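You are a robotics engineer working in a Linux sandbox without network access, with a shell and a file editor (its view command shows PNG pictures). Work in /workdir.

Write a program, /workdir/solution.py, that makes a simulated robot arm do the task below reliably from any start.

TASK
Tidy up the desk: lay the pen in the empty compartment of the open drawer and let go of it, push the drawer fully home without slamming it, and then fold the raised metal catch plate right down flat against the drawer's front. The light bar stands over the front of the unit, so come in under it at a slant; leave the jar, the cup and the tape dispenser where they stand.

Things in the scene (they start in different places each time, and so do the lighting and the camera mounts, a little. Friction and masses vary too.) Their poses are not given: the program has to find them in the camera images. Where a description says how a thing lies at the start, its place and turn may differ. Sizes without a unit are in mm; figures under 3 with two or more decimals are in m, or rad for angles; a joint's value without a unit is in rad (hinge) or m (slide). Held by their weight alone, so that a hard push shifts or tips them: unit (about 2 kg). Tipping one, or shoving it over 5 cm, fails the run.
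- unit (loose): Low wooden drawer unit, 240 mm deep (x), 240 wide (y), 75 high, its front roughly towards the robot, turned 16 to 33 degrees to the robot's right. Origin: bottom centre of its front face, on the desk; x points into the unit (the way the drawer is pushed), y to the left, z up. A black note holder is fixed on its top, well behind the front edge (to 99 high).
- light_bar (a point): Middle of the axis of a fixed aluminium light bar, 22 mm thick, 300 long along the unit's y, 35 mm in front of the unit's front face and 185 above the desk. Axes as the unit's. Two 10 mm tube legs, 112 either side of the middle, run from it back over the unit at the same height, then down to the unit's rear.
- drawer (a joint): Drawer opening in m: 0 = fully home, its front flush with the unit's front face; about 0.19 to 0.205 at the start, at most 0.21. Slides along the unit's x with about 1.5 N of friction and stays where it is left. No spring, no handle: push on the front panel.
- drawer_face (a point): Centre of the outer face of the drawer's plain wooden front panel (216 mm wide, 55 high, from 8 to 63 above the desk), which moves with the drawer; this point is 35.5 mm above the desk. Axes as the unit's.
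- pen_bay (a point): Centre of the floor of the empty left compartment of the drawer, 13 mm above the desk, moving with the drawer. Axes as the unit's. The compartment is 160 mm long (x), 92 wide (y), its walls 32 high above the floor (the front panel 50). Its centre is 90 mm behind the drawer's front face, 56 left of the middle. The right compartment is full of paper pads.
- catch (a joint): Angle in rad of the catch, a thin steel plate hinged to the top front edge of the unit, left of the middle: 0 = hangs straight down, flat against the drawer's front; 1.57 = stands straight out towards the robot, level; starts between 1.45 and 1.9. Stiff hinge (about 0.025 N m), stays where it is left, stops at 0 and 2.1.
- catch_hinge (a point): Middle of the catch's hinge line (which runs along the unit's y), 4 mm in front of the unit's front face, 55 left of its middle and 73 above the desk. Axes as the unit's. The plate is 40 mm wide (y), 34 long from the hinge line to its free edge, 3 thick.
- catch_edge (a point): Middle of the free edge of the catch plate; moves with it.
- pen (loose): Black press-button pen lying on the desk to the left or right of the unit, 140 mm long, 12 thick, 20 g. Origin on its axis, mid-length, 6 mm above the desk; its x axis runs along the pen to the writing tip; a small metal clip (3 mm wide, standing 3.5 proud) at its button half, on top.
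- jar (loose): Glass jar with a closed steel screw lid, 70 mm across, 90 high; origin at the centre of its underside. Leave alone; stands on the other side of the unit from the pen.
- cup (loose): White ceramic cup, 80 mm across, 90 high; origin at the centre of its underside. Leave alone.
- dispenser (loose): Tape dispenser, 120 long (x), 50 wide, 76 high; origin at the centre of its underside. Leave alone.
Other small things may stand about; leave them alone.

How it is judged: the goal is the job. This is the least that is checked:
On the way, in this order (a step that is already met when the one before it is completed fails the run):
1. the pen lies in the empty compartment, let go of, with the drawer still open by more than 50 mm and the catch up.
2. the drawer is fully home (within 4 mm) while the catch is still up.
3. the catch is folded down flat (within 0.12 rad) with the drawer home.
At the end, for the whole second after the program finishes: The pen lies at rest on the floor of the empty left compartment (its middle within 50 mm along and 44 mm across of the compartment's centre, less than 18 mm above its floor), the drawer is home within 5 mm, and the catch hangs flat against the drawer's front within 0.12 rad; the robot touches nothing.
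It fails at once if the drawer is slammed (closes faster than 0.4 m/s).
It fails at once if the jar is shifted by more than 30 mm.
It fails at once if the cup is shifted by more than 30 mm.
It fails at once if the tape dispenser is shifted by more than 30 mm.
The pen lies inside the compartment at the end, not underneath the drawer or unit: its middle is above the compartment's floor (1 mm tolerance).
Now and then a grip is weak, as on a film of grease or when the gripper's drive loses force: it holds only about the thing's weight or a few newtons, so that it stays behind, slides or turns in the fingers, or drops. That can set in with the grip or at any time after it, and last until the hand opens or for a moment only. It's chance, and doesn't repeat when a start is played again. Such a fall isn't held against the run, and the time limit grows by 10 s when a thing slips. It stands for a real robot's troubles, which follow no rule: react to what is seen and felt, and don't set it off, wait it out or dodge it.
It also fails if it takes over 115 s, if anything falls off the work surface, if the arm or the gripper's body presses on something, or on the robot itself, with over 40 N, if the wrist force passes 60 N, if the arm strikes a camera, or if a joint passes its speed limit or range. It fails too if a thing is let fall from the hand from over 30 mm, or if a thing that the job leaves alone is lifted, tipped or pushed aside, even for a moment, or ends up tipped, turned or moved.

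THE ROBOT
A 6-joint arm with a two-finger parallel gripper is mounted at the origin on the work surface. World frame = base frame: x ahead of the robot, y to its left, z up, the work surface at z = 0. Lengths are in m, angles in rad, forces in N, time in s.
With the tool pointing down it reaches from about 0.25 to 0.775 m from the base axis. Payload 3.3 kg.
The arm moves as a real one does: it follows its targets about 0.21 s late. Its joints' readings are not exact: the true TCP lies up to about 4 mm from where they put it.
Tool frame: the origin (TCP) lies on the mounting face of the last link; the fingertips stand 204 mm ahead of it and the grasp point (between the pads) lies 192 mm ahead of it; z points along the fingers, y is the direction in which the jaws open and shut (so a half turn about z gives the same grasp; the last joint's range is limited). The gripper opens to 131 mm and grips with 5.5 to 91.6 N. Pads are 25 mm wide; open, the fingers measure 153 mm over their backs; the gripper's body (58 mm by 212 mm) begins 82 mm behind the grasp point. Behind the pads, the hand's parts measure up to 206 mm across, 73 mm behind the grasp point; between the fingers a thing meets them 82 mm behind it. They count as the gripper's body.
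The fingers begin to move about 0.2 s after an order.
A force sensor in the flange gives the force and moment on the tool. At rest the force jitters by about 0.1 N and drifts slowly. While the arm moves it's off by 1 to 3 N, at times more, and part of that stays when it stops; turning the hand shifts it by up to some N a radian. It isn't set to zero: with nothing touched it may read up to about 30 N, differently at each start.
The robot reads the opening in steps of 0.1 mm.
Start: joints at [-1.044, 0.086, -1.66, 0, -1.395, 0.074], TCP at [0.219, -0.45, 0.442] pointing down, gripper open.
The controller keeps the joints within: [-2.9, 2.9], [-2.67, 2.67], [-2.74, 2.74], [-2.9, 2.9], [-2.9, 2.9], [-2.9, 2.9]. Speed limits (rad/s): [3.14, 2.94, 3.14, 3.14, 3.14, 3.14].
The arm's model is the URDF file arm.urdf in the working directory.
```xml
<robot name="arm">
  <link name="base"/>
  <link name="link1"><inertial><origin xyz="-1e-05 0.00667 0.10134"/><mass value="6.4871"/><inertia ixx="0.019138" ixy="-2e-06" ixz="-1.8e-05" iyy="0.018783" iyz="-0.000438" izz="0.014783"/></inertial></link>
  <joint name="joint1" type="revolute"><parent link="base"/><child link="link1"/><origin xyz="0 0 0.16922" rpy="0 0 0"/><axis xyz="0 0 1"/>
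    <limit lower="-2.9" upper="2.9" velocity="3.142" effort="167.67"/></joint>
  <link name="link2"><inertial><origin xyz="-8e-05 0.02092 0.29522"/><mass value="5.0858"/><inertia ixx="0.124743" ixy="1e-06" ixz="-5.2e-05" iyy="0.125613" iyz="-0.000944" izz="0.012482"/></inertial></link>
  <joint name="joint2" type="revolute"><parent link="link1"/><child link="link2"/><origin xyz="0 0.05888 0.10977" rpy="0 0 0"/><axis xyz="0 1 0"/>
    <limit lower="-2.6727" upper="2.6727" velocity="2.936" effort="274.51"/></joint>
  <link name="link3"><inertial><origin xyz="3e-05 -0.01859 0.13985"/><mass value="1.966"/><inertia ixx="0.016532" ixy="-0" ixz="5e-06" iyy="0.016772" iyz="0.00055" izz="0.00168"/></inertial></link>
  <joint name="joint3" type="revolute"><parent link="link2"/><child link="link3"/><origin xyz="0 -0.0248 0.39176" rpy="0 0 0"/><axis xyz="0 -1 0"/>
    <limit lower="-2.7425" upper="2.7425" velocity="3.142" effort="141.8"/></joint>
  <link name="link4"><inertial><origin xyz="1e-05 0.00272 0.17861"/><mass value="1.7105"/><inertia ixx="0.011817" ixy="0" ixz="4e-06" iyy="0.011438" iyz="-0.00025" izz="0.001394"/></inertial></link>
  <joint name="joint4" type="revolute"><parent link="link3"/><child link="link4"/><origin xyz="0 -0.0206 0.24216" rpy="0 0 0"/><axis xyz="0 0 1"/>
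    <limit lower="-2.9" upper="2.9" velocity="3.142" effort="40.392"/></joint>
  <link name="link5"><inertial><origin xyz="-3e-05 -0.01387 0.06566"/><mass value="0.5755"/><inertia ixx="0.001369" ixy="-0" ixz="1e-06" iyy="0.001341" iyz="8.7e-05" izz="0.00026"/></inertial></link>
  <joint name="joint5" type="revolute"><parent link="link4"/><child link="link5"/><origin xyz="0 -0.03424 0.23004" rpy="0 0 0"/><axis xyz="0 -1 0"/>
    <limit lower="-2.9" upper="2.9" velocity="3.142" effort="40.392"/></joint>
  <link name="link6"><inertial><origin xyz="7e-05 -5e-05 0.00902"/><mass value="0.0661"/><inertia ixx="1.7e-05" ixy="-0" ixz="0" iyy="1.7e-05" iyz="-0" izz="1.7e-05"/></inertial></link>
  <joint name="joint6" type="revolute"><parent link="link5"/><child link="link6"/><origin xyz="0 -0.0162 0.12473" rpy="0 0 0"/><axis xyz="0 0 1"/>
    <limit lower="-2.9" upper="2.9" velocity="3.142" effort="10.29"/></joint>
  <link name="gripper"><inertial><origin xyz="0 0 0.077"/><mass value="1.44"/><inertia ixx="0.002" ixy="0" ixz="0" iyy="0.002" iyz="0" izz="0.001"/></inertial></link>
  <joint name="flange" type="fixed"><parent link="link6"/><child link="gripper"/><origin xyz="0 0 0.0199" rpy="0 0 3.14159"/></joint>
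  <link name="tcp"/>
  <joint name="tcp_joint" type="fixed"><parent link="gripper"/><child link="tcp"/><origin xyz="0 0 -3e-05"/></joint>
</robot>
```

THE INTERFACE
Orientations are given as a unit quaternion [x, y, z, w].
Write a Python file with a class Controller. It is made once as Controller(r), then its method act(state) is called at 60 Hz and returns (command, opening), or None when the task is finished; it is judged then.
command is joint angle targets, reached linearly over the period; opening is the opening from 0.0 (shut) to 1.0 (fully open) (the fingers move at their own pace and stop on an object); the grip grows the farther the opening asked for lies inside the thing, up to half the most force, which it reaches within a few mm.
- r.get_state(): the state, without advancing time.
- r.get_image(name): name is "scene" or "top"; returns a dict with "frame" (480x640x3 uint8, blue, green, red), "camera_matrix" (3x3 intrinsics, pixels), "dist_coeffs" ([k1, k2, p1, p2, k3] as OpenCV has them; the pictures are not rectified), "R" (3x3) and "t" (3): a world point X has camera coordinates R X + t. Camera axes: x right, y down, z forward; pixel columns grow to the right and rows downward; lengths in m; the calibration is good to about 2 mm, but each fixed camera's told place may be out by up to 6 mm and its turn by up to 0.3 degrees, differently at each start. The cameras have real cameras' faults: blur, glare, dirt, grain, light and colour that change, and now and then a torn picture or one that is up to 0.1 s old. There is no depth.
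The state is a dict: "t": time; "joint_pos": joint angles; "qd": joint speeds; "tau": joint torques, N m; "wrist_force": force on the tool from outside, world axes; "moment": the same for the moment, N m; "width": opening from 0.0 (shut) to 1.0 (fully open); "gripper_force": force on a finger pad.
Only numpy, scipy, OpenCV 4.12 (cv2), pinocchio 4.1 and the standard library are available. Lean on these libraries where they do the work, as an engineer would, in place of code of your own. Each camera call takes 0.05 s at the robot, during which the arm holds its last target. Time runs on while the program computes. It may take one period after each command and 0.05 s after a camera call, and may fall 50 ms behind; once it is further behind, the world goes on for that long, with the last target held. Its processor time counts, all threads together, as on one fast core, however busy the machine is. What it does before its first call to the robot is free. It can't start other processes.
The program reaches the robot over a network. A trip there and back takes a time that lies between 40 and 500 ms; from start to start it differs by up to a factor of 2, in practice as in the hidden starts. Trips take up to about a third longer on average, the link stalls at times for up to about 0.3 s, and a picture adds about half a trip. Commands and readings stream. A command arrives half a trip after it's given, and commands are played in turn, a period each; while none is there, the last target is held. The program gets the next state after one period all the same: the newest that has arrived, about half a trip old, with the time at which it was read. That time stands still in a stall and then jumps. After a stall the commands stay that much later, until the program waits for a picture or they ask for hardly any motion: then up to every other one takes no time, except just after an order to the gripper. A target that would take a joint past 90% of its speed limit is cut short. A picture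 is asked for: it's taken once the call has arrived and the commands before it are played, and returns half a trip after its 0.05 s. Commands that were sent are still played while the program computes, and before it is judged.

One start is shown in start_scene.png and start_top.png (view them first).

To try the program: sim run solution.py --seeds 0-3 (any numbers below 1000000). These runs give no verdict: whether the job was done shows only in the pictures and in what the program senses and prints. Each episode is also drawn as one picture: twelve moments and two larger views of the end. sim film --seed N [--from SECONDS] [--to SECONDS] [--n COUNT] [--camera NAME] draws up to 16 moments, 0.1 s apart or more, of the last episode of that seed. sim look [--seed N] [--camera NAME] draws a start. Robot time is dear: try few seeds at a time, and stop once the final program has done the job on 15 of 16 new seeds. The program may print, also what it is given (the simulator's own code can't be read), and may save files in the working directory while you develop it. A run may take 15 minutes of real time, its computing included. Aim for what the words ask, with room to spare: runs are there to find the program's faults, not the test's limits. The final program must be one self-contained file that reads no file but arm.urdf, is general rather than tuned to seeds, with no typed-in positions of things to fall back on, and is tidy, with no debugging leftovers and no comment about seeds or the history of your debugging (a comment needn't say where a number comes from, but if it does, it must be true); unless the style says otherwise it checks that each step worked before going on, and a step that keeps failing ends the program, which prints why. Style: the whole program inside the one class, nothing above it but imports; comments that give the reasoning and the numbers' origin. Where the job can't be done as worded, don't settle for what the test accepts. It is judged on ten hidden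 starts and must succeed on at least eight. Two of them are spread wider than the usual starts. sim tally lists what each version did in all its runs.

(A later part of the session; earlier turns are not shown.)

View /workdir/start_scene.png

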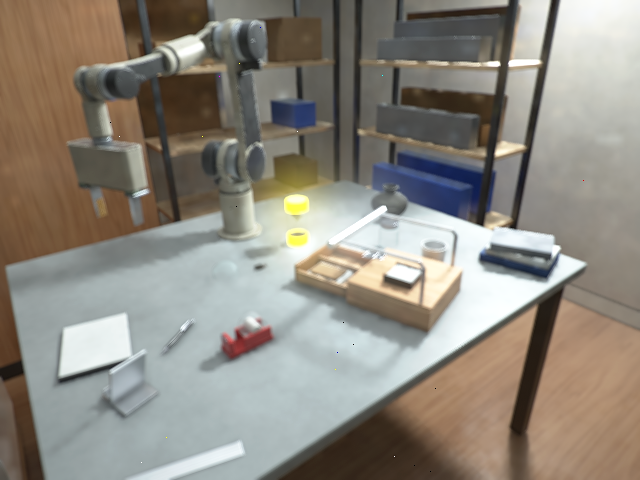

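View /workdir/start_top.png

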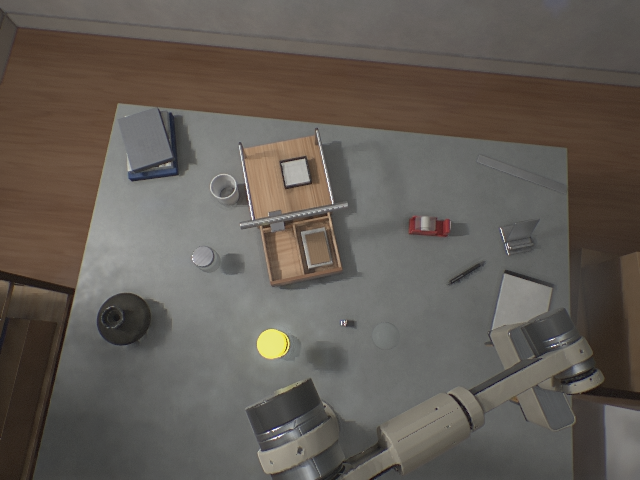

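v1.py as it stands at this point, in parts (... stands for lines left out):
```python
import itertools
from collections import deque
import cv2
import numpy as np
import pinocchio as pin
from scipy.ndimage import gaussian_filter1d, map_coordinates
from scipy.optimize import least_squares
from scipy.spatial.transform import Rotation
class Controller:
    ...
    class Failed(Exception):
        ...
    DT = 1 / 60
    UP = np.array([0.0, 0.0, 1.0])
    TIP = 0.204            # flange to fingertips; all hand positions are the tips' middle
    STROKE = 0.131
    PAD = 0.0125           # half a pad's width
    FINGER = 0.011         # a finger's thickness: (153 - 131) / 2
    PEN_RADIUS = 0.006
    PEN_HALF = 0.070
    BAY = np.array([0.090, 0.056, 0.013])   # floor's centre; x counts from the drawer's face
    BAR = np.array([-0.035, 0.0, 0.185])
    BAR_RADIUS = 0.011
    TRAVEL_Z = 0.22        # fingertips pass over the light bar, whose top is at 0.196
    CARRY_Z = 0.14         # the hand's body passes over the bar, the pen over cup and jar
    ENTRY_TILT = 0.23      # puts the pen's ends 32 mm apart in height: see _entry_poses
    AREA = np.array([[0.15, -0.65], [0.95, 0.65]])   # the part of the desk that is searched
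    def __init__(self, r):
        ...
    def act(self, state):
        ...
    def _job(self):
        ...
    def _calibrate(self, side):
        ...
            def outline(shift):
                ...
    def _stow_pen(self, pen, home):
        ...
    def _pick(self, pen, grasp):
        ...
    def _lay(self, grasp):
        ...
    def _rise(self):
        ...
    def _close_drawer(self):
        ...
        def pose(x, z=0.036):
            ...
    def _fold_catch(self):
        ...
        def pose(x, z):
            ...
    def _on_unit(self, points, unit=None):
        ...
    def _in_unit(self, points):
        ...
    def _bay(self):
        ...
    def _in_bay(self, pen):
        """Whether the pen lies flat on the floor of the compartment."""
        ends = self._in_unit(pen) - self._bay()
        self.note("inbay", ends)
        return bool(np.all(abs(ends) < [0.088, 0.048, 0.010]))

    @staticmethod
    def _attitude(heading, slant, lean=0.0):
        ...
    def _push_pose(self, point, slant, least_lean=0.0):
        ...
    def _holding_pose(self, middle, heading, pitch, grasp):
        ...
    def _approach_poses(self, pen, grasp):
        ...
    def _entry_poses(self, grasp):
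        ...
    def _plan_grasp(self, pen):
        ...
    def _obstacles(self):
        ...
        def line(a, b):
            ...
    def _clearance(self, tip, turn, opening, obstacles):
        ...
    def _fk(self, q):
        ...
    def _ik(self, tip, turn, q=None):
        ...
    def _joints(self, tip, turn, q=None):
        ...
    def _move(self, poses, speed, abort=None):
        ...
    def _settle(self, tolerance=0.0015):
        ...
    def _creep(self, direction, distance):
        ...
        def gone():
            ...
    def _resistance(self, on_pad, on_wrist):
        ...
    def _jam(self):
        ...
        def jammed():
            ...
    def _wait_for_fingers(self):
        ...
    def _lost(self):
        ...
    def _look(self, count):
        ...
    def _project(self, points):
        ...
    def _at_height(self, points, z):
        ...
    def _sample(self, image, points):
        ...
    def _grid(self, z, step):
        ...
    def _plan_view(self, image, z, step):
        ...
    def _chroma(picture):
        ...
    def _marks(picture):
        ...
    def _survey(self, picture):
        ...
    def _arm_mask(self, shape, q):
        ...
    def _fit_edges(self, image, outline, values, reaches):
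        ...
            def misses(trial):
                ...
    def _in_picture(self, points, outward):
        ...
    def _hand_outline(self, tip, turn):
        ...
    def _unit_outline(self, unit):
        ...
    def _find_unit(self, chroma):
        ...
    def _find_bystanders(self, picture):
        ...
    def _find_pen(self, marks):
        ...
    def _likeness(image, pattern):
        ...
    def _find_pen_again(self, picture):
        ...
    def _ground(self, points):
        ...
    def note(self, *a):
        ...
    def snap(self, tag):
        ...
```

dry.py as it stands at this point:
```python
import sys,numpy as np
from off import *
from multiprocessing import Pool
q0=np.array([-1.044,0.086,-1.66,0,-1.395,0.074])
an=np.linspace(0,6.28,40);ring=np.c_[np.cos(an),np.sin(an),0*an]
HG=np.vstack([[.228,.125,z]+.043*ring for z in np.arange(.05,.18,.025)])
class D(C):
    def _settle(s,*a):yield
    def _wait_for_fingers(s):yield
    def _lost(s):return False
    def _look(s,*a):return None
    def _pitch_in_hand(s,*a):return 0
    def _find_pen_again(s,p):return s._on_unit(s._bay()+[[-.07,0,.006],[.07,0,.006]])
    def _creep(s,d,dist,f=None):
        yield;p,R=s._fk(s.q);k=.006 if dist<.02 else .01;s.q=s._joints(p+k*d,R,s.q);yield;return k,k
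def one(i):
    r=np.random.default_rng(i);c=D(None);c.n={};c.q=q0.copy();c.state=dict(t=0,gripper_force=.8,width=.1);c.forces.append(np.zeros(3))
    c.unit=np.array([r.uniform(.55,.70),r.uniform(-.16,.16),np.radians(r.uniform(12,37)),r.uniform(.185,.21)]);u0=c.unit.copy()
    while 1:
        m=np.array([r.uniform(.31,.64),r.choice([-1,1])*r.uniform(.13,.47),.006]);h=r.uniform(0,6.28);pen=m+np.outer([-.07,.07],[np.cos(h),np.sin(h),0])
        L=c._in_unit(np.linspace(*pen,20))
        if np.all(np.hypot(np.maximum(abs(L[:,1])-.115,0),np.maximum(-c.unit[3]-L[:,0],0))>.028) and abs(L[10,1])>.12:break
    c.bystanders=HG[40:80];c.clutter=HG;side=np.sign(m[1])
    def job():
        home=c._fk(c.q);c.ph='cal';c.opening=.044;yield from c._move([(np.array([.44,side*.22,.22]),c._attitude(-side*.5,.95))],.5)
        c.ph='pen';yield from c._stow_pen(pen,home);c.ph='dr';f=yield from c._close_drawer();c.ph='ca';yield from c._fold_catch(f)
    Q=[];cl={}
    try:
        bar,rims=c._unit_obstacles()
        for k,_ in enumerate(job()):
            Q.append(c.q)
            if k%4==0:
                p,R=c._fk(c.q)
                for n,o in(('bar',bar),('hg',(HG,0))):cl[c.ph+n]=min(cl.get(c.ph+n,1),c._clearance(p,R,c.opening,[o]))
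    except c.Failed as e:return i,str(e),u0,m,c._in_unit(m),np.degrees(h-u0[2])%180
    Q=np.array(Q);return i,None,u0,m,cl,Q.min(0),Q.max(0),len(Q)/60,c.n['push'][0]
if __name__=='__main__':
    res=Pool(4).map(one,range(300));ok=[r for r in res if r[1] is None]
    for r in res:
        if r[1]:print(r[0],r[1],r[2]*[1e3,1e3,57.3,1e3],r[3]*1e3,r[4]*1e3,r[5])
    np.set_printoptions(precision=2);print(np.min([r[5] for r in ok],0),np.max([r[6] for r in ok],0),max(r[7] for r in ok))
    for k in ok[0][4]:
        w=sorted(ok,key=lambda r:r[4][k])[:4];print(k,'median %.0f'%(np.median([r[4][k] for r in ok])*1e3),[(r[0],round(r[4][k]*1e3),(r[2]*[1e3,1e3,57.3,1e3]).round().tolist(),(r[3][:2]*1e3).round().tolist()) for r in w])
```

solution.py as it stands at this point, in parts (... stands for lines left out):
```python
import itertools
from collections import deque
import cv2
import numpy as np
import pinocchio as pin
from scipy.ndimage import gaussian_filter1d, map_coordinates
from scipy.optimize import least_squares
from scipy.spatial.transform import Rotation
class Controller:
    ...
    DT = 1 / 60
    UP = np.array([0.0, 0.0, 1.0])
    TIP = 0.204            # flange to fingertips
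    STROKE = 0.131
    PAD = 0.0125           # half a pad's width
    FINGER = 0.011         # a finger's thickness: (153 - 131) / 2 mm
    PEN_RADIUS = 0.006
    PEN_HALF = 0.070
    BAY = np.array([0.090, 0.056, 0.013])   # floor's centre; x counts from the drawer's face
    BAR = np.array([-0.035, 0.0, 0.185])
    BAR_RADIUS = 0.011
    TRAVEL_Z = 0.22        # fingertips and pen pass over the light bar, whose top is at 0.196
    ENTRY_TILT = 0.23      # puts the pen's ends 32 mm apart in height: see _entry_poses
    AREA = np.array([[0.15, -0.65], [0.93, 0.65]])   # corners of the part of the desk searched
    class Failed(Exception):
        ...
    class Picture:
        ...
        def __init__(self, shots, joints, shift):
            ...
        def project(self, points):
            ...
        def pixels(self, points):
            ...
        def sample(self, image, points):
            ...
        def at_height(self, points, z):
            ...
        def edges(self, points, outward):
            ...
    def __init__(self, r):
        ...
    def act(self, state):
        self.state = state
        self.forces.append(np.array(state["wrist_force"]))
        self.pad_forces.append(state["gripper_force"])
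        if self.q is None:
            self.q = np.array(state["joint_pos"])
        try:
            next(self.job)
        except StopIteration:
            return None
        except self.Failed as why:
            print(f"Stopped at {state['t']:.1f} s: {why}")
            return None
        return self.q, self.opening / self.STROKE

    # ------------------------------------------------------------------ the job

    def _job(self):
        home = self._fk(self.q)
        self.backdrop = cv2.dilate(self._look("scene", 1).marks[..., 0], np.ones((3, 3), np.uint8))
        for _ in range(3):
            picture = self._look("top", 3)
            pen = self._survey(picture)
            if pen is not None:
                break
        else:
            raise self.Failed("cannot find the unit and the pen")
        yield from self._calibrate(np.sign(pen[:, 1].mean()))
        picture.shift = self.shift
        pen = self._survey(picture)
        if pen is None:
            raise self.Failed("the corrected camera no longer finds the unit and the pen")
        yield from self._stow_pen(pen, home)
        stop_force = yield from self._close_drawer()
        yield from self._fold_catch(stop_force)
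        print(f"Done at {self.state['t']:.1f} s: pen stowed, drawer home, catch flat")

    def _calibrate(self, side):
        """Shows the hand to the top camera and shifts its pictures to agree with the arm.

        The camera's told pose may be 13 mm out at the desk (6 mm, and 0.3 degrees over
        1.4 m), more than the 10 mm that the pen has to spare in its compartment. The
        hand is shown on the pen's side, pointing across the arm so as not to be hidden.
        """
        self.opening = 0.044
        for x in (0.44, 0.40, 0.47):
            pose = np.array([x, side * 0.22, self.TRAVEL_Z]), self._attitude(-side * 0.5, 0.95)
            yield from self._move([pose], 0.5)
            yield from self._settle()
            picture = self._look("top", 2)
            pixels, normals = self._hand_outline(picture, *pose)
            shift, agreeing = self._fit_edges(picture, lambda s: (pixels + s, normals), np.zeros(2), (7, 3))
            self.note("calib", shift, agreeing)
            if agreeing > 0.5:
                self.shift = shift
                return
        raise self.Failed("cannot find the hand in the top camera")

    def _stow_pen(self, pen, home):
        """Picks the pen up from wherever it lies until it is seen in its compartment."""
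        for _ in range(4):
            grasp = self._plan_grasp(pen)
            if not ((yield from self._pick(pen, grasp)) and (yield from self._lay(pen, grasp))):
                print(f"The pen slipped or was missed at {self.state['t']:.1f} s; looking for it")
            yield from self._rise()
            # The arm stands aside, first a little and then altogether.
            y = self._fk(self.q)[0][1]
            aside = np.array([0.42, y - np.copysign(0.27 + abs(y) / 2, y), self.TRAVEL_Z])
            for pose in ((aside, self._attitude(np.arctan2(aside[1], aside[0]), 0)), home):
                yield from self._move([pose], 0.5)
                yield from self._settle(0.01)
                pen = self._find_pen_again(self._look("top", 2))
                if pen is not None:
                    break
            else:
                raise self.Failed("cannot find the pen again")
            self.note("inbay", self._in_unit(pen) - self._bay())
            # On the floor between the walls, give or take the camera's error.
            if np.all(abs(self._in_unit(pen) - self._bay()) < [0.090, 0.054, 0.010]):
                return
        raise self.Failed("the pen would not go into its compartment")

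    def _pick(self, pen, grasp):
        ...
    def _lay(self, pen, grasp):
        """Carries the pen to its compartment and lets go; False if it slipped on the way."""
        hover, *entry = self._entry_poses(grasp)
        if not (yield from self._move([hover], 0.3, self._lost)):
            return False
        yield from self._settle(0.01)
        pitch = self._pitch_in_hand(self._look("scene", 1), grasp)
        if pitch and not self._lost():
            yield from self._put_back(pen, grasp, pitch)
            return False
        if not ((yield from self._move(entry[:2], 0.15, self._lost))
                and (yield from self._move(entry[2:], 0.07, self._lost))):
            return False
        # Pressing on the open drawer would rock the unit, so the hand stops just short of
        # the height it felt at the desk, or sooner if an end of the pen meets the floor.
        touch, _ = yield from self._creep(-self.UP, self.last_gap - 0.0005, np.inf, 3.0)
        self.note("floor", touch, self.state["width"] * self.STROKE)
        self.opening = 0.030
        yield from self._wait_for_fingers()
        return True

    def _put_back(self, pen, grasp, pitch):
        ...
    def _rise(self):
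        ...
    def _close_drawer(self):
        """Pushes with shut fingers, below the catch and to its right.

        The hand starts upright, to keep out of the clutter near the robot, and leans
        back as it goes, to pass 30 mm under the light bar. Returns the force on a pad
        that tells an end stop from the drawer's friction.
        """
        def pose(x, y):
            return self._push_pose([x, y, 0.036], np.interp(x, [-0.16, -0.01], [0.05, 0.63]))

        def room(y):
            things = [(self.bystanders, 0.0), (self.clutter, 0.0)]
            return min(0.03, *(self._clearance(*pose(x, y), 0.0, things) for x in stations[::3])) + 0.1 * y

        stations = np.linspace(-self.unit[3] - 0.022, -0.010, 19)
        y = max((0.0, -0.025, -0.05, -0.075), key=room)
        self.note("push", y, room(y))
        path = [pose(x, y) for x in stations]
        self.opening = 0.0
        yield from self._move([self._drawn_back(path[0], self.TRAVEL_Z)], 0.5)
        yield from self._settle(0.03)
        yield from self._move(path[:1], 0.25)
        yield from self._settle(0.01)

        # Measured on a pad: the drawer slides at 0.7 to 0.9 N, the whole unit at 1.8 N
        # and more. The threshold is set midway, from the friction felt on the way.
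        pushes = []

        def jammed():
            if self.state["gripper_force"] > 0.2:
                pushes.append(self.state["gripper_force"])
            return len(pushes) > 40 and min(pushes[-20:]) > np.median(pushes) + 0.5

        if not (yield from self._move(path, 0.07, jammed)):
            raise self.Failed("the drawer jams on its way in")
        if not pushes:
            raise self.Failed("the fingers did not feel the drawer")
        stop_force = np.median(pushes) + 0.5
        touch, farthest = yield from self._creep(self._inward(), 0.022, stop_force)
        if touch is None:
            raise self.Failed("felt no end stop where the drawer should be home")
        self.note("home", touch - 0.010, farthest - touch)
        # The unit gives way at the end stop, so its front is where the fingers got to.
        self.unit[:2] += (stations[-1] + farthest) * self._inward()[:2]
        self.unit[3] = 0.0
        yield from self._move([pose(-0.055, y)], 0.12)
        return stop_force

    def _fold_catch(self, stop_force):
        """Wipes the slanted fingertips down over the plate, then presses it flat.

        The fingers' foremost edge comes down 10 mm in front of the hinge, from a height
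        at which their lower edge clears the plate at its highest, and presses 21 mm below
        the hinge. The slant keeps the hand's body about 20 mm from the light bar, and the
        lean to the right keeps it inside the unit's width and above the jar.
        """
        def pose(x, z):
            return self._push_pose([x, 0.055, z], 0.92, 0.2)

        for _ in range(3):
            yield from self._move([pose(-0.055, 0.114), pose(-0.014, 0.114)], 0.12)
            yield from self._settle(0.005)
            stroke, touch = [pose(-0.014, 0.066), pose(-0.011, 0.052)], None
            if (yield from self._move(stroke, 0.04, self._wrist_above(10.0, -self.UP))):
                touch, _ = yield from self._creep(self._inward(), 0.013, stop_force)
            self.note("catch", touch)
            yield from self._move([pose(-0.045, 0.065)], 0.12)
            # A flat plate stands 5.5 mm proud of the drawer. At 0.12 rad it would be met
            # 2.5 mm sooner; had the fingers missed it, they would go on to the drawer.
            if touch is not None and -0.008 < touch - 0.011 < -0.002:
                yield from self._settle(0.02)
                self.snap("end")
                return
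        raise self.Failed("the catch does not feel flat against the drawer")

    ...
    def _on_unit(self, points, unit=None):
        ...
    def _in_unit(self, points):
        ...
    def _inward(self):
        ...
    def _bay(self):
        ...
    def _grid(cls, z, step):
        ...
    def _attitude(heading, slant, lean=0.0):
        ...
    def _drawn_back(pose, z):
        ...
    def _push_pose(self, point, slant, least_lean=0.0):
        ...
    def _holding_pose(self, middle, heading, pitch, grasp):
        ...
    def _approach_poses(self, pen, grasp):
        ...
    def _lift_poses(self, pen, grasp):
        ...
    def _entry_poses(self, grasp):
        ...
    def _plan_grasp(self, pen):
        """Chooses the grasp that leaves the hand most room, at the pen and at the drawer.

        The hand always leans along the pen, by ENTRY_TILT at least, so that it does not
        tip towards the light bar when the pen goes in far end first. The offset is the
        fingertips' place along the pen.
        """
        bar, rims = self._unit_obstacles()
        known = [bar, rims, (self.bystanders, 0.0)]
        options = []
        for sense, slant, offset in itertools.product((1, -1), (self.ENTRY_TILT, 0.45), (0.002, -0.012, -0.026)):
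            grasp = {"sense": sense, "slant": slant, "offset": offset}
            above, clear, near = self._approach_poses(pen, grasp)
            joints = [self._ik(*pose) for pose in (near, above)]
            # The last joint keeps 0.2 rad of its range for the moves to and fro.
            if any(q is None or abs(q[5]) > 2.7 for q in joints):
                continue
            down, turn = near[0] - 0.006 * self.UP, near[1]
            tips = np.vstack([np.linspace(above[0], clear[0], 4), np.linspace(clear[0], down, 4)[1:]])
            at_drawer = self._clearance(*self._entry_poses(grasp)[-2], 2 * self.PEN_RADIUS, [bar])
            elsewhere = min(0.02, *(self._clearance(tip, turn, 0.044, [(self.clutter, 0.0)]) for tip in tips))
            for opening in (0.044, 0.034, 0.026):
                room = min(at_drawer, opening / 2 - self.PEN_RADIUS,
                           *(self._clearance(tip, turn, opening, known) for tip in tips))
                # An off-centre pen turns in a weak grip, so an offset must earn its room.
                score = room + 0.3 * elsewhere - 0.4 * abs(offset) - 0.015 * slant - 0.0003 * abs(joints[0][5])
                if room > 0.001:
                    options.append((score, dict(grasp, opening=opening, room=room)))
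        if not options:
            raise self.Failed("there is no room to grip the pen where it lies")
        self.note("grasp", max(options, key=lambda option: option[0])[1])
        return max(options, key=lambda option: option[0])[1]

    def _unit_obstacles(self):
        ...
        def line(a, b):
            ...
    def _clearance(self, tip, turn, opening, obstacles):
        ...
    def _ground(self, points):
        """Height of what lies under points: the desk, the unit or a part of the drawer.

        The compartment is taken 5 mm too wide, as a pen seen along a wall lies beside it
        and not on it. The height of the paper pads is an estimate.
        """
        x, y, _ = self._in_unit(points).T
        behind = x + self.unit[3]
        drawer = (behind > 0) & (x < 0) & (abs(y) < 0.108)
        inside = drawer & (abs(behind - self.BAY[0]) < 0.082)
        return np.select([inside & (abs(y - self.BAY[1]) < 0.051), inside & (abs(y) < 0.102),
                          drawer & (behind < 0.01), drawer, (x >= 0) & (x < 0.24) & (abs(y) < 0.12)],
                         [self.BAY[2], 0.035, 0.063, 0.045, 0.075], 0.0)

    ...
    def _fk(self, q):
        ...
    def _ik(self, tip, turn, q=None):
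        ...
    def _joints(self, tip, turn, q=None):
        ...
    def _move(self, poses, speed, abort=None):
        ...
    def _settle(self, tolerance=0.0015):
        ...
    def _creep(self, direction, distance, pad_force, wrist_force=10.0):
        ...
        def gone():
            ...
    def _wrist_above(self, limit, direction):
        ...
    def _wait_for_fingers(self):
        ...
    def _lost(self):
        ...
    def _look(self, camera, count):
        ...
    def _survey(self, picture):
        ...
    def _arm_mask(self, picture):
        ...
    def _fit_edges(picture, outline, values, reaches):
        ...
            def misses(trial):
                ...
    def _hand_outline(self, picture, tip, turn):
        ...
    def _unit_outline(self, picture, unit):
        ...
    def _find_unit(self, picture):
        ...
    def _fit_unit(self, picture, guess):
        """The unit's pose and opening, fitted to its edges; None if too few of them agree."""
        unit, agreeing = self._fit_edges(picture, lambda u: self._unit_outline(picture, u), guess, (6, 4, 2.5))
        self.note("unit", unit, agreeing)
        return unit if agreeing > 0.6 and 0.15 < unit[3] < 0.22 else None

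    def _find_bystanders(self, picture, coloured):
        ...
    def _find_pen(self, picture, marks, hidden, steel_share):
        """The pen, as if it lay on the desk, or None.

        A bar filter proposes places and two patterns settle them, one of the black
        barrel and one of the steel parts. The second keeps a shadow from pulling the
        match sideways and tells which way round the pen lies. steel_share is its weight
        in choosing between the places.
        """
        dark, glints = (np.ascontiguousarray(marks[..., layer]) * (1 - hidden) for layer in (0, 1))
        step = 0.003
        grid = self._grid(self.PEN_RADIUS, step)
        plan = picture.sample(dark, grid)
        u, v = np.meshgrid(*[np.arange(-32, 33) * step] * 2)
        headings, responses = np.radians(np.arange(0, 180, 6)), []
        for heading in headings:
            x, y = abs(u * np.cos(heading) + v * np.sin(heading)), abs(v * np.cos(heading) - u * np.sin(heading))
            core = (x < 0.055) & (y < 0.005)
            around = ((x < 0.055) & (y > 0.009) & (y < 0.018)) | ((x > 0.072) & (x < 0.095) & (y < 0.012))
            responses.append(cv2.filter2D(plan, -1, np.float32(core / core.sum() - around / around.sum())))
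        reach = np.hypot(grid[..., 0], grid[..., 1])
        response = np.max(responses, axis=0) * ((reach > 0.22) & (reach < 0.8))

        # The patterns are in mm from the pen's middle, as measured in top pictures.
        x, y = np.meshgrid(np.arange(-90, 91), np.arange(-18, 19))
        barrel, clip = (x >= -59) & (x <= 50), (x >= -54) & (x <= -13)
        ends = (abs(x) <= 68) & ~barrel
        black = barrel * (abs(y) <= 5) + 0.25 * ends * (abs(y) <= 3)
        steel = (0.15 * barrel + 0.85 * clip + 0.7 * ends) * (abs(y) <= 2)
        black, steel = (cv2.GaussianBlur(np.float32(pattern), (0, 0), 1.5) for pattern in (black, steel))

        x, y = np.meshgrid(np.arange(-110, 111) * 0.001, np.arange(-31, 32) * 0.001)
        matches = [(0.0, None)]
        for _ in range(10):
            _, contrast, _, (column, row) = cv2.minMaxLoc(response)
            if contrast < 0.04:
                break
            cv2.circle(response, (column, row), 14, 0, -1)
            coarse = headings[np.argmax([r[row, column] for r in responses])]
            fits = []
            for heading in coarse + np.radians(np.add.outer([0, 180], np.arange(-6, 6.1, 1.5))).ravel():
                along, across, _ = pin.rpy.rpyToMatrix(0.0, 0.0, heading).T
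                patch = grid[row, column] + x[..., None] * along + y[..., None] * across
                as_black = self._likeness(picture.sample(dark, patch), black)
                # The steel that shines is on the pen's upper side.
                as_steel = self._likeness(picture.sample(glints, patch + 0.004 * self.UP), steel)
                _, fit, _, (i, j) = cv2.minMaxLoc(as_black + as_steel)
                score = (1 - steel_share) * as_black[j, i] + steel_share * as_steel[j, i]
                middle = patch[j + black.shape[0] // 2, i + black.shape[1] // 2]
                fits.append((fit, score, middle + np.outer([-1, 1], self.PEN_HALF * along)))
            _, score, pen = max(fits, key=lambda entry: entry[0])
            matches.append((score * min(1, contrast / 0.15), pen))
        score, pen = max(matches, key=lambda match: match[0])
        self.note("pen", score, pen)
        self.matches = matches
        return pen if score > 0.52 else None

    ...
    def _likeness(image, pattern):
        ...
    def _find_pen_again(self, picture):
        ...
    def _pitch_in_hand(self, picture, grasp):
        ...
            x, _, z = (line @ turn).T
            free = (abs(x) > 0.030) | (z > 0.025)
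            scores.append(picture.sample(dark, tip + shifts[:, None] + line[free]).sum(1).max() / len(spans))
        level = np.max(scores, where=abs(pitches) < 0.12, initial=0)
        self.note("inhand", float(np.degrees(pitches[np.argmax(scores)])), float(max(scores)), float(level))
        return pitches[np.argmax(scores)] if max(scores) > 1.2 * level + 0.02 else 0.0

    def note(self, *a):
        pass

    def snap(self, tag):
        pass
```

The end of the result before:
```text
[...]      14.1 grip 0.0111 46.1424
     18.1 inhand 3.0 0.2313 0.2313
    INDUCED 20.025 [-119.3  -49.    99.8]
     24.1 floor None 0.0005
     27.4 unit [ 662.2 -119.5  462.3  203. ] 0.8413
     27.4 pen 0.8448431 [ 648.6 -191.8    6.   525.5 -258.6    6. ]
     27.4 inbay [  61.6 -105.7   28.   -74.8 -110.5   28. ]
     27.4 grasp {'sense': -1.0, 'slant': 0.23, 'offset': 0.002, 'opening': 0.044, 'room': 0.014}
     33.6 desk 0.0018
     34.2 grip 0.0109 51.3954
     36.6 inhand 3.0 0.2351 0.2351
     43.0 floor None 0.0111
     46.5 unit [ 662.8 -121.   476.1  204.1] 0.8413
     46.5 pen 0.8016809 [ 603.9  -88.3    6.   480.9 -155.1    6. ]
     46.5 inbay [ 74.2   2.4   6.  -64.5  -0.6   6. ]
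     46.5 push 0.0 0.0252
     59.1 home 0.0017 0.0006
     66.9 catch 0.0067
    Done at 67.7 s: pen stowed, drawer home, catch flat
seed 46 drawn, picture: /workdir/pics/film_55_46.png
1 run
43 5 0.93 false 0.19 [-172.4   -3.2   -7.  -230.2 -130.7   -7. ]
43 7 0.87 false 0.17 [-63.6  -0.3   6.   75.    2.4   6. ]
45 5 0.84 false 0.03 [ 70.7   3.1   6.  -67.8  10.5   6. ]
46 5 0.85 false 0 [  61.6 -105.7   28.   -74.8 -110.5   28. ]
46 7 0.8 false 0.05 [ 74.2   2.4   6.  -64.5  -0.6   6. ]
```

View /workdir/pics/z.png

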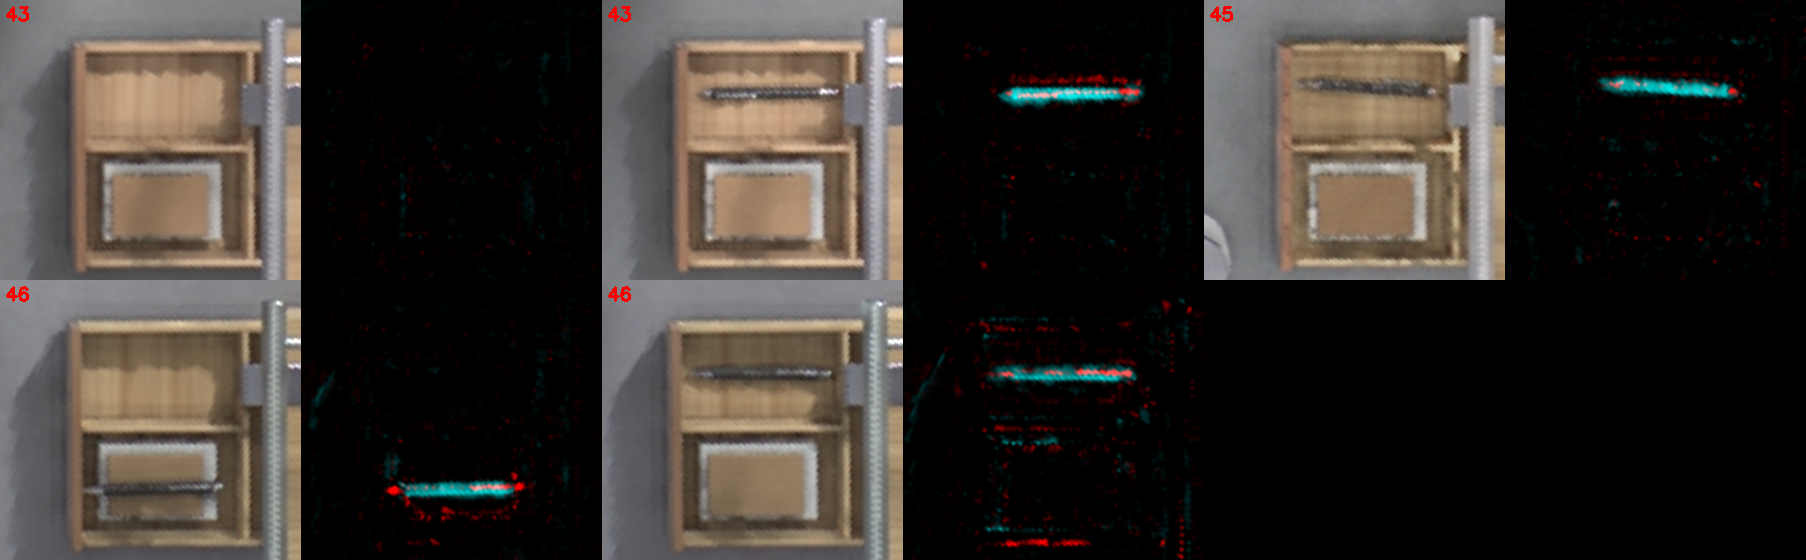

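```bash
cd /workdir; cp solution.py v2.py; python3 - <<'E'
import re
s=open('solution.py').read()
def rep(a,b):
    global s
    assert s.count(a)==1,a
    s=s.replace(a,b)
s=s[:s.index("\n    def note(self")]
s=re.sub(r'\n *self\.(note|snap)\(.*','',s)
rep("        self.matches = matches\n","")
rep('''        self.state = state
        self.forces.append(np.array(state["wrist_force"]))
        self.pad_forces.append(state["gripper_force"])
        if self.q is None:
            self.q = np.array(state["joint_pos"])
''','''        if self.q is None:
            self.q = np.array(state["joint_pos"])
        # While the link stalls the same reading comes again; it must count only once.
        if self.state is None or state["t"] > self.state["t"]:
            self.forces.append(np.array(state["wrist_force"]))
            self.pad_forces.append(state["gripper_force"])
        self.state = state
''')
rep('''            print(f"Stopped at {state['t']:.1f} s: {why}")''','''            self._report(f"stopped: {why}")''')
rep('''        return self.q, self.opening / self.STROKE
''','''        return self.q, self.opening / self.STROKE

    def _report(self, text):
        print(f"{self.state['t']:5.1f} s  {text}")
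''')
rep('''        print(f"Done at {self.state['t']:.1f} s: pen stowed, drawer home, catch flat")\n''','')
rep('''print(f"The pen slipped or was missed at {self.state['t']:.1f} s; looking for it")''','''self._report("the pen slipped or was missed; looking for it")''')
rep('''            if np.all(abs(self._in_unit(pen) - self._bay()) < [0.090, 0.054, 0.010]):
                return''','''            ends = self._in_unit(pen) - self._bay()
            if np.all(abs(ends) < [0.090, 0.054, 0.010]):
                self._report("pen seen in its compartment, {:+.0f} mm along and {:+.0f} mm across"
                             .format(*1000 * ends.mean(0)))
                return''')
rep('''        for x in (0.44, 0.40, 0.47):
            pose = np.array([x, side * 0.22, self.TRAVEL_Z]), self._attitude(-side * 0.5, 0.95)''','''        for x, sign in ((0.44, side), (0.40, side), (0.44, -side)):
            pose = np.array([x, sign * 0.22, self.TRAVEL_Z]), self._attitude(-sign * 0.5, 0.95)''')
rep("hand is shown on the pen's side, pointing across the arm so as not to be hidden.","hand is shown on the pen's side first, pointing across the arm so as not to be hidden.")
rep("touch, _ = yield from self._creep(-self.UP, self.last_gap - 0.0005, np.inf, 3.0)","yield from self._creep(-self.UP, self.last_gap - 0.0005, np.inf, 3.0)")
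rep('''        pushes = []

        def jammed():
            if self.state["gripper_force"] > 0.2:
                pushes.append(self.state["gripper_force"])
            return len(pushes) > 40 and min(pushes[-20:]) > np.median(pushes) + 0.5
''','''        pushes = []

        def jammed():
            if min(self.pad_forces) > 0.2:
                pushes.append(min(self.pad_forces))
            return len(pushes) > 40 and min(pushes[-20:]) > np.median(pushes) + 0.5
''')
rep('''        # The unit gives way at the end stop,''','''        self._report(f"drawer home: end stop felt {1000 * (stations[-1] + touch):+.1f} mm from where it was seen, "
                     f"at {self.state['gripper_force']:.1f} N on a pad")
        # The unit gives way at the end stop,''')
rep(''', "
                     f"at {self.state['gripper_force']:.1f} N on a pad")''','''")''')
rep('''            if touch is not None and -0.008 < touch - 0.011 < -0.002:
                yield from self._settle(0.02)
''','''            if touch is not None and 0.002 < 0.011 - touch < 0.008:
                yield from self._settle(0.02)
                self._report(f"catch flat: felt {1000 * (0.011 - touch):.1f} mm proud of the drawer")
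''')
rep('''        the hinge. The slant keeps the hand's body about 20 mm from the light bar, and the
        lean to the right keeps it inside the unit's width and above the jar.''','''        the hinge. The slant keeps the hand's body about 20 mm from the light bar, and the
        lean to the right lifts the body's left end above a jar beside the drawer.''')
rep("self._push_pose([x, 0.055, z], 0.92, 0.2)","self._push_pose([x, 0.052, z], np.interp(z, [0.052, 0.114], [0.83, 0.92]), 0.2)")
rep("and not on it. The height of the paper pads is an estimate.","and not on it. The height of the paper pads was measured with the fingertips.")
rep("[self.BAY[2], 0.035, 0.063, 0.045, 0.075]","[self.BAY[2], 0.041, 0.063, 0.045, 0.075]")
rep("agreeing > 0.6 and","agreeing > 0.5 and")
rep("dict(grasp, opening=opening, room=room)","dict(grasp, opening=opening)")
open('solution.py','w').write(s)
d=open('dry.py').read()
d=d.replace("c.n['push'][0]","0").replace("c.forces.append(np.zeros(3))","c.forces.append(np.zeros(3));c.pad_forces.append(.8);c._report=lambda t:0;JL=c._on_unit(np.linspace([-.25,.122,.09],[0,.135,.09],40));JR=c._on_unit(np.linspace([-.25,-.122,.09],[0,-.135,.09],40))")
d=d.replace("('hg',(HG,0)))","('hg',(HG,0)))+((('jarL',(JL,0)),('jarR',(JR,0))) if c.ph in('dr','ca') else ())")
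open('dry.py','w').write(d)
E
OMP_NUM_THREADS=1 python3 dry.py | cut -c1-230; sed -n 92,300p solution.py; awk 'length>120' solution.py; wc -l solution.py
```

```text
    def __init__(self, r):
        self.robot = r
        self.model = pin.buildModelFromUrdf("arm.urdf")
        self.data = self.model.createData()
        self.flange = self.model.getFrameId("tcp")
        self.state = None
        self.q = None                  # joint targets
        self.opening = self.STROKE     # jaw target
        self.forces = deque(maxlen=15)
        self.pad_forces = deque(maxlen=3)
        self.shift = np.zeros(2)       # correction of the top camera, in pixels
        self.unit = None               # x, y, yaw of the unit, and the drawer's opening
        self.last_gap = 0.006          # from a pose "6 mm short" down to the surface, as felt
        self.scenery = None            # the top picture's marks that are not the pen
        self.backdrop = None           # the scene picture's dark marks at the start
        self.bystanders = None         # points on top of the cup, jar and dispenser
        self.clutter = None            # points on things of unknown height
        self.job = self._job()

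    def act(self, state):
        if self.q is None:
            self.q = np.array(state["joint_pos"])
        # While the link stalls the same reading comes again; it must count only once.
        if self.state is None or state["t"] > self.state["t"]:
            self.forces.append(np.array(state["wrist_force"]))
            self.pad_forces.append(state["gripper_force"])
        self.state = state
        try:
            next(self.job)
        except StopIteration:
            return None
        except self.Failed as why:
            self._report(f"stopped: {why}")
            return None
        return self.q, self.opening / self.STROKE

    def _report(self, text):
        print(f"{self.state['t']:5.1f} s  {text}")

    # ------------------------------------------------------------------ the job

    def _job(self):
        home = self._fk(self.q)
        self.backdrop = cv2.dilate(self._look("scene", 1).marks[..., 0], np.ones((3, 3), np.uint8))
        for _ in range(3):
            picture = self._look("top", 3)
            pen = self._survey(picture)
            if pen is not None:
                break
        else:
            raise self.Failed("cannot find the unit and the pen")
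        yield from self._calibrate(np.sign(pen[:, 1].mean()))
        picture.shift = self.shift
        pen = self._survey(picture)
        if pen is None:
            raise self.Failed("the corrected camera no longer finds the unit and the pen")
        yield from self._stow_pen(pen, home)
        stop_force = yield from self._close_drawer()
        yield from self._fold_catch(stop_force)

    def _calibrate(self, side):
        """Shows the hand to the top camera and shifts its pictures to agree with the arm.

        The camera's told pose may be 13 mm out at the desk (6 mm, and 0.3 degrees over
        1.4 m), more than the 10 mm that the pen has to spare in its compartment. The
        hand is shown on the pen's side first, pointing across the arm so as not to be hidden.
        """
        self.opening = 0.044
        for x, sign in ((0.44, side), (0.40, side), (0.44, -side)):
            pose = np.array([x, sign * 0.22, self.TRAVEL_Z]), self._attitude(-sign * 0.5, 0.95)
            yield from self._move([pose], 0.5)
            yield from self._settle()
            picture = self._look("top", 2)
            pixels, normals = self._hand_outline(picture, *pose)
            shift, agreeing = self._fit_edges(picture, lambda s: (pixels + s, normals), np.zeros(2), (7, 3))
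            if agreeing > 0.5:
                self.shift = shift
                return
        raise self.Failed("cannot find the hand in the top camera")

    def _stow_pen(self, pen, home):
        """Picks the pen up from wherever it lies until it is seen in its compartment."""
        for _ in range(4):
            grasp = self._plan_grasp(pen)
            if not ((yield from self._pick(pen, grasp)) and (yield from self._lay(pen, grasp))):
                self._report("the pen slipped or was missed; looking for it")
            yield from self._rise()
            # The arm stands aside, first a little and then altogether.
            y = self._fk(self.q)[0][1]
            aside = np.array([0.42, y - np.copysign(0.27 + abs(y) / 2, y), self.TRAVEL_Z])
            for pose in ((aside, self._attitude(np.arctan2(aside[1], aside[0]), 0)), home):
                yield from self._move([pose], 0.5)
                yield from self._settle(0.01)
                pen = self._find_pen_again(self._look("top", 2))
                if pen is not None:
                    break
            else:
                raise self.Failed("cannot find the pen again")
            # On the floor between the walls, give or take the camera's error.
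            ends = self._in_unit(pen) - self._bay()
            if np.all(abs(ends) < [0.090, 0.054, 0.010]):
                self._report("pen seen in its compartment, {:+.0f} mm along and {:+.0f} mm across"
                             .format(*1000 * ends.mean(0)))
                return
        raise self.Failed("the pen would not go into its compartment")

    def _pick(self, pen, grasp):
        """Feels for the surface under the pen, grips and lifts; False if nothing is held."""
        self.opening = grasp["opening"]
        above, clear, near = self._approach_poses(pen, grasp)
        yield from self._move([above], 0.5)
        yield from self._settle(0.03)
        yield from self._move([clear, near], 0.2)
        # The pads reach only 6 mm past the axis of a pen on the desk, and the arm's
        # height may be 4 mm out, so the fingertips go down until they touch.
        on_desk = pen[:, 2].max() < 0.01
        touch, _ = yield from self._creep(-self.UP, 0.012 if on_desk else self.last_gap + 0.002, 0.5)
        if on_desk and touch is not None and touch > 0.002:
            self.last_gap = touch
        self.opening = 0.0
        yield from self._wait_for_fingers()
        return not self._lost() and (yield from self._move(self._lift_poses(pen, grasp), 0.2, self._lost))

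    def _lay(self, pen, grasp):
        """Carries the pen to its compartment and lets go; False if it slipped on the way."""
        hover, *entry = self._entry_poses(grasp)
        if not (yield from self._move([hover], 0.3, self._lost)):
            return False
        yield from self._settle(0.01)
        pitch = self._pitch_in_hand(self._look("scene", 1), grasp)
        if pitch and not self._lost():
            yield from self._put_back(pen, grasp, pitch)
            return False
        if not ((yield from self._move(entry[:2], 0.15, self._lost))
                and (yield from self._move(entry[2:], 0.07, self._lost))):
            return False
        # Pressing on the open drawer would rock the unit, so the hand stops just short of
        # the height it felt at the desk, or sooner if an end of the pen meets the floor.
        yield from self._creep(-self.UP, self.last_gap - 0.0005, np.inf, 3.0)
        self.opening = 0.030
        yield from self._wait_for_fingers()
        return True

    def _put_back(self, pen, grasp, pitch):
        """Returns a pen that has turned, in a grip so light that the desk turns it level.

        Once the low end is down the hand draws away from it, as a pen that hangs
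        straight would otherwise be driven up into the hand.
        """
        if not (yield from self._move(self._lift_poses(pen, grasp)[:0:-1], 0.25, self._lost)):
            return
        yield from self._settle(0.01)
        self.opening = 2 * self.PEN_RADIUS - 0.0004      # about 7 N, at a measured 20 N per mm
        tip, turn = self._approach_poses(pen, grasp)[-1]
        hang = (self.PEN_HALF + abs(grasp["offset"])) * np.sin(abs(pitch))
        draw = np.clip(hang * np.tan(pitch / 2), -0.04, 0.04) * np.cross(self.UP, turn[:, 1])
        steps = (hang - 0.012) * self.UP, draw + (0.85 * hang - 0.012) * self.UP, draw
        path = [(tip + [*step[:2], max(step[2], 0)], turn) for step in steps]
        yield from self._move(path, 0.04, self._wrist_above(25.0, -self.UP))
        self.opening = grasp["opening"]

    def _rise(self):
        """Frees the fingers and lifts them clear: straight up, then along their length."""
        self.opening = max(self.opening, 0.026)
        yield from self._wait_for_fingers()
        tip, turn = self._fk(self.q)
        clear = np.array([tip[0], tip[1], max(tip[2], 0.06)]), turn
        yield from self._move([clear, self._drawn_back(clear, self.TRAVEL_Z)], 0.25)

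    def _close_drawer(self):
        """Pushes with shut fingers, below the catch and to its right.

        The hand starts upright, to keep out of the clutter near the robot, and leans
        back as it goes, to pass 30 mm under the light bar. Returns the force on a pad
        that tells an end stop from the drawer's friction.
        """
        def pose(x, y):
            return self._push_pose([x, y, 0.036], np.interp(x, [-0.16, -0.01], [0.05, 0.63]))

        def room(y):
            things = [(self.bystanders, 0.0), (self.clutter, 0.0)]
            return min(0.03, *(self._clearance(*pose(x, y), 0.0, things) for x in stations[::3])) + 0.1 * y

        stations = np.linspace(-self.unit[3] - 0.022, -0.010, 19)
        y = max((0.0, -0.025, -0.05, -0.075), key=room)
        path = [pose(x, y) for x in stations]
        self.opening = 0.0
        yield from self._move([self._drawn_back(path[0], self.TRAVEL_Z)], 0.5)
        yield from self._settle(0.03)
        yield from self._move(path[:1], 0.25)
        yield from self._settle(0.01)

        # Measured on a pad: the drawer slides at 0.7 to 0.9 N, the whole unit at 1.8 N
        # and more. The threshold is set midway, from the friction felt on the way.
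        pushes = []

        def jammed():
            if min(self.pad_forces) > 0.2:
                pushes.append(min(self.pad_forces))
            return len(pushes) > 40 and min(pushes[-20:]) > np.median(pushes) + 0.5

        if not (yield from self._move(path, 0.07, jammed)):
            raise self.Failed("the drawer jams on its way in")
        if not pushes:
            raise self.Failed("the fingers did not feel the drawer")
        stop_force = np.median(pushes) + 0.5
        touch, farthest = yield from self._creep(self._inward(), 0.022, stop_force)
        if touch is None:
            raise self.Failed("felt no end stop where the drawer should be home")
863 solution.py
multiprocessing.pool.RemoteTraceback: 
"""
Traceback (most recent call last):
  File "/workdir/dry.py", line 17, in one
    r=np.random.default_rng(i);c=D(None);c.n={};c.q=q0.copy();c.state=dict(t=0,gripper_force=.8,width=.1);c.forces.append(np.zeros(3));c.pad_forces.append(.8);c._report=lambda t:0;JL=c._on_unit(np.linspace([-.25,.122,.09],[0,.135,.09],40));JR=c._on_unit(np.linspace([-.25,-.122,.09],[0,-.135,.09],40))
                                                                                                                                                                                       ~~~~~~~~~~^^^^^^^^^^^^^^^^^^^^^^^^^^^^^^^^^^^^^^^^^^^^^^
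  File "/workdir/solution.py", line 338, in _on_unit
    x, y, yaw, _ = self.unit if unit is None else unit
    ^^^^^^^^^^^^
TypeError: cannot unpack non-iterable NoneType object
"""

The above exception was the direct cause of the following exception:

Traceback (most recent call last):
  File "/workdir/dry.py", line 38, in <module>
    res=Pool(4).map(one,range(300));ok=[r for r in res if r[1] is None]
TypeError: cannot unpack non-iterable NoneType object
```

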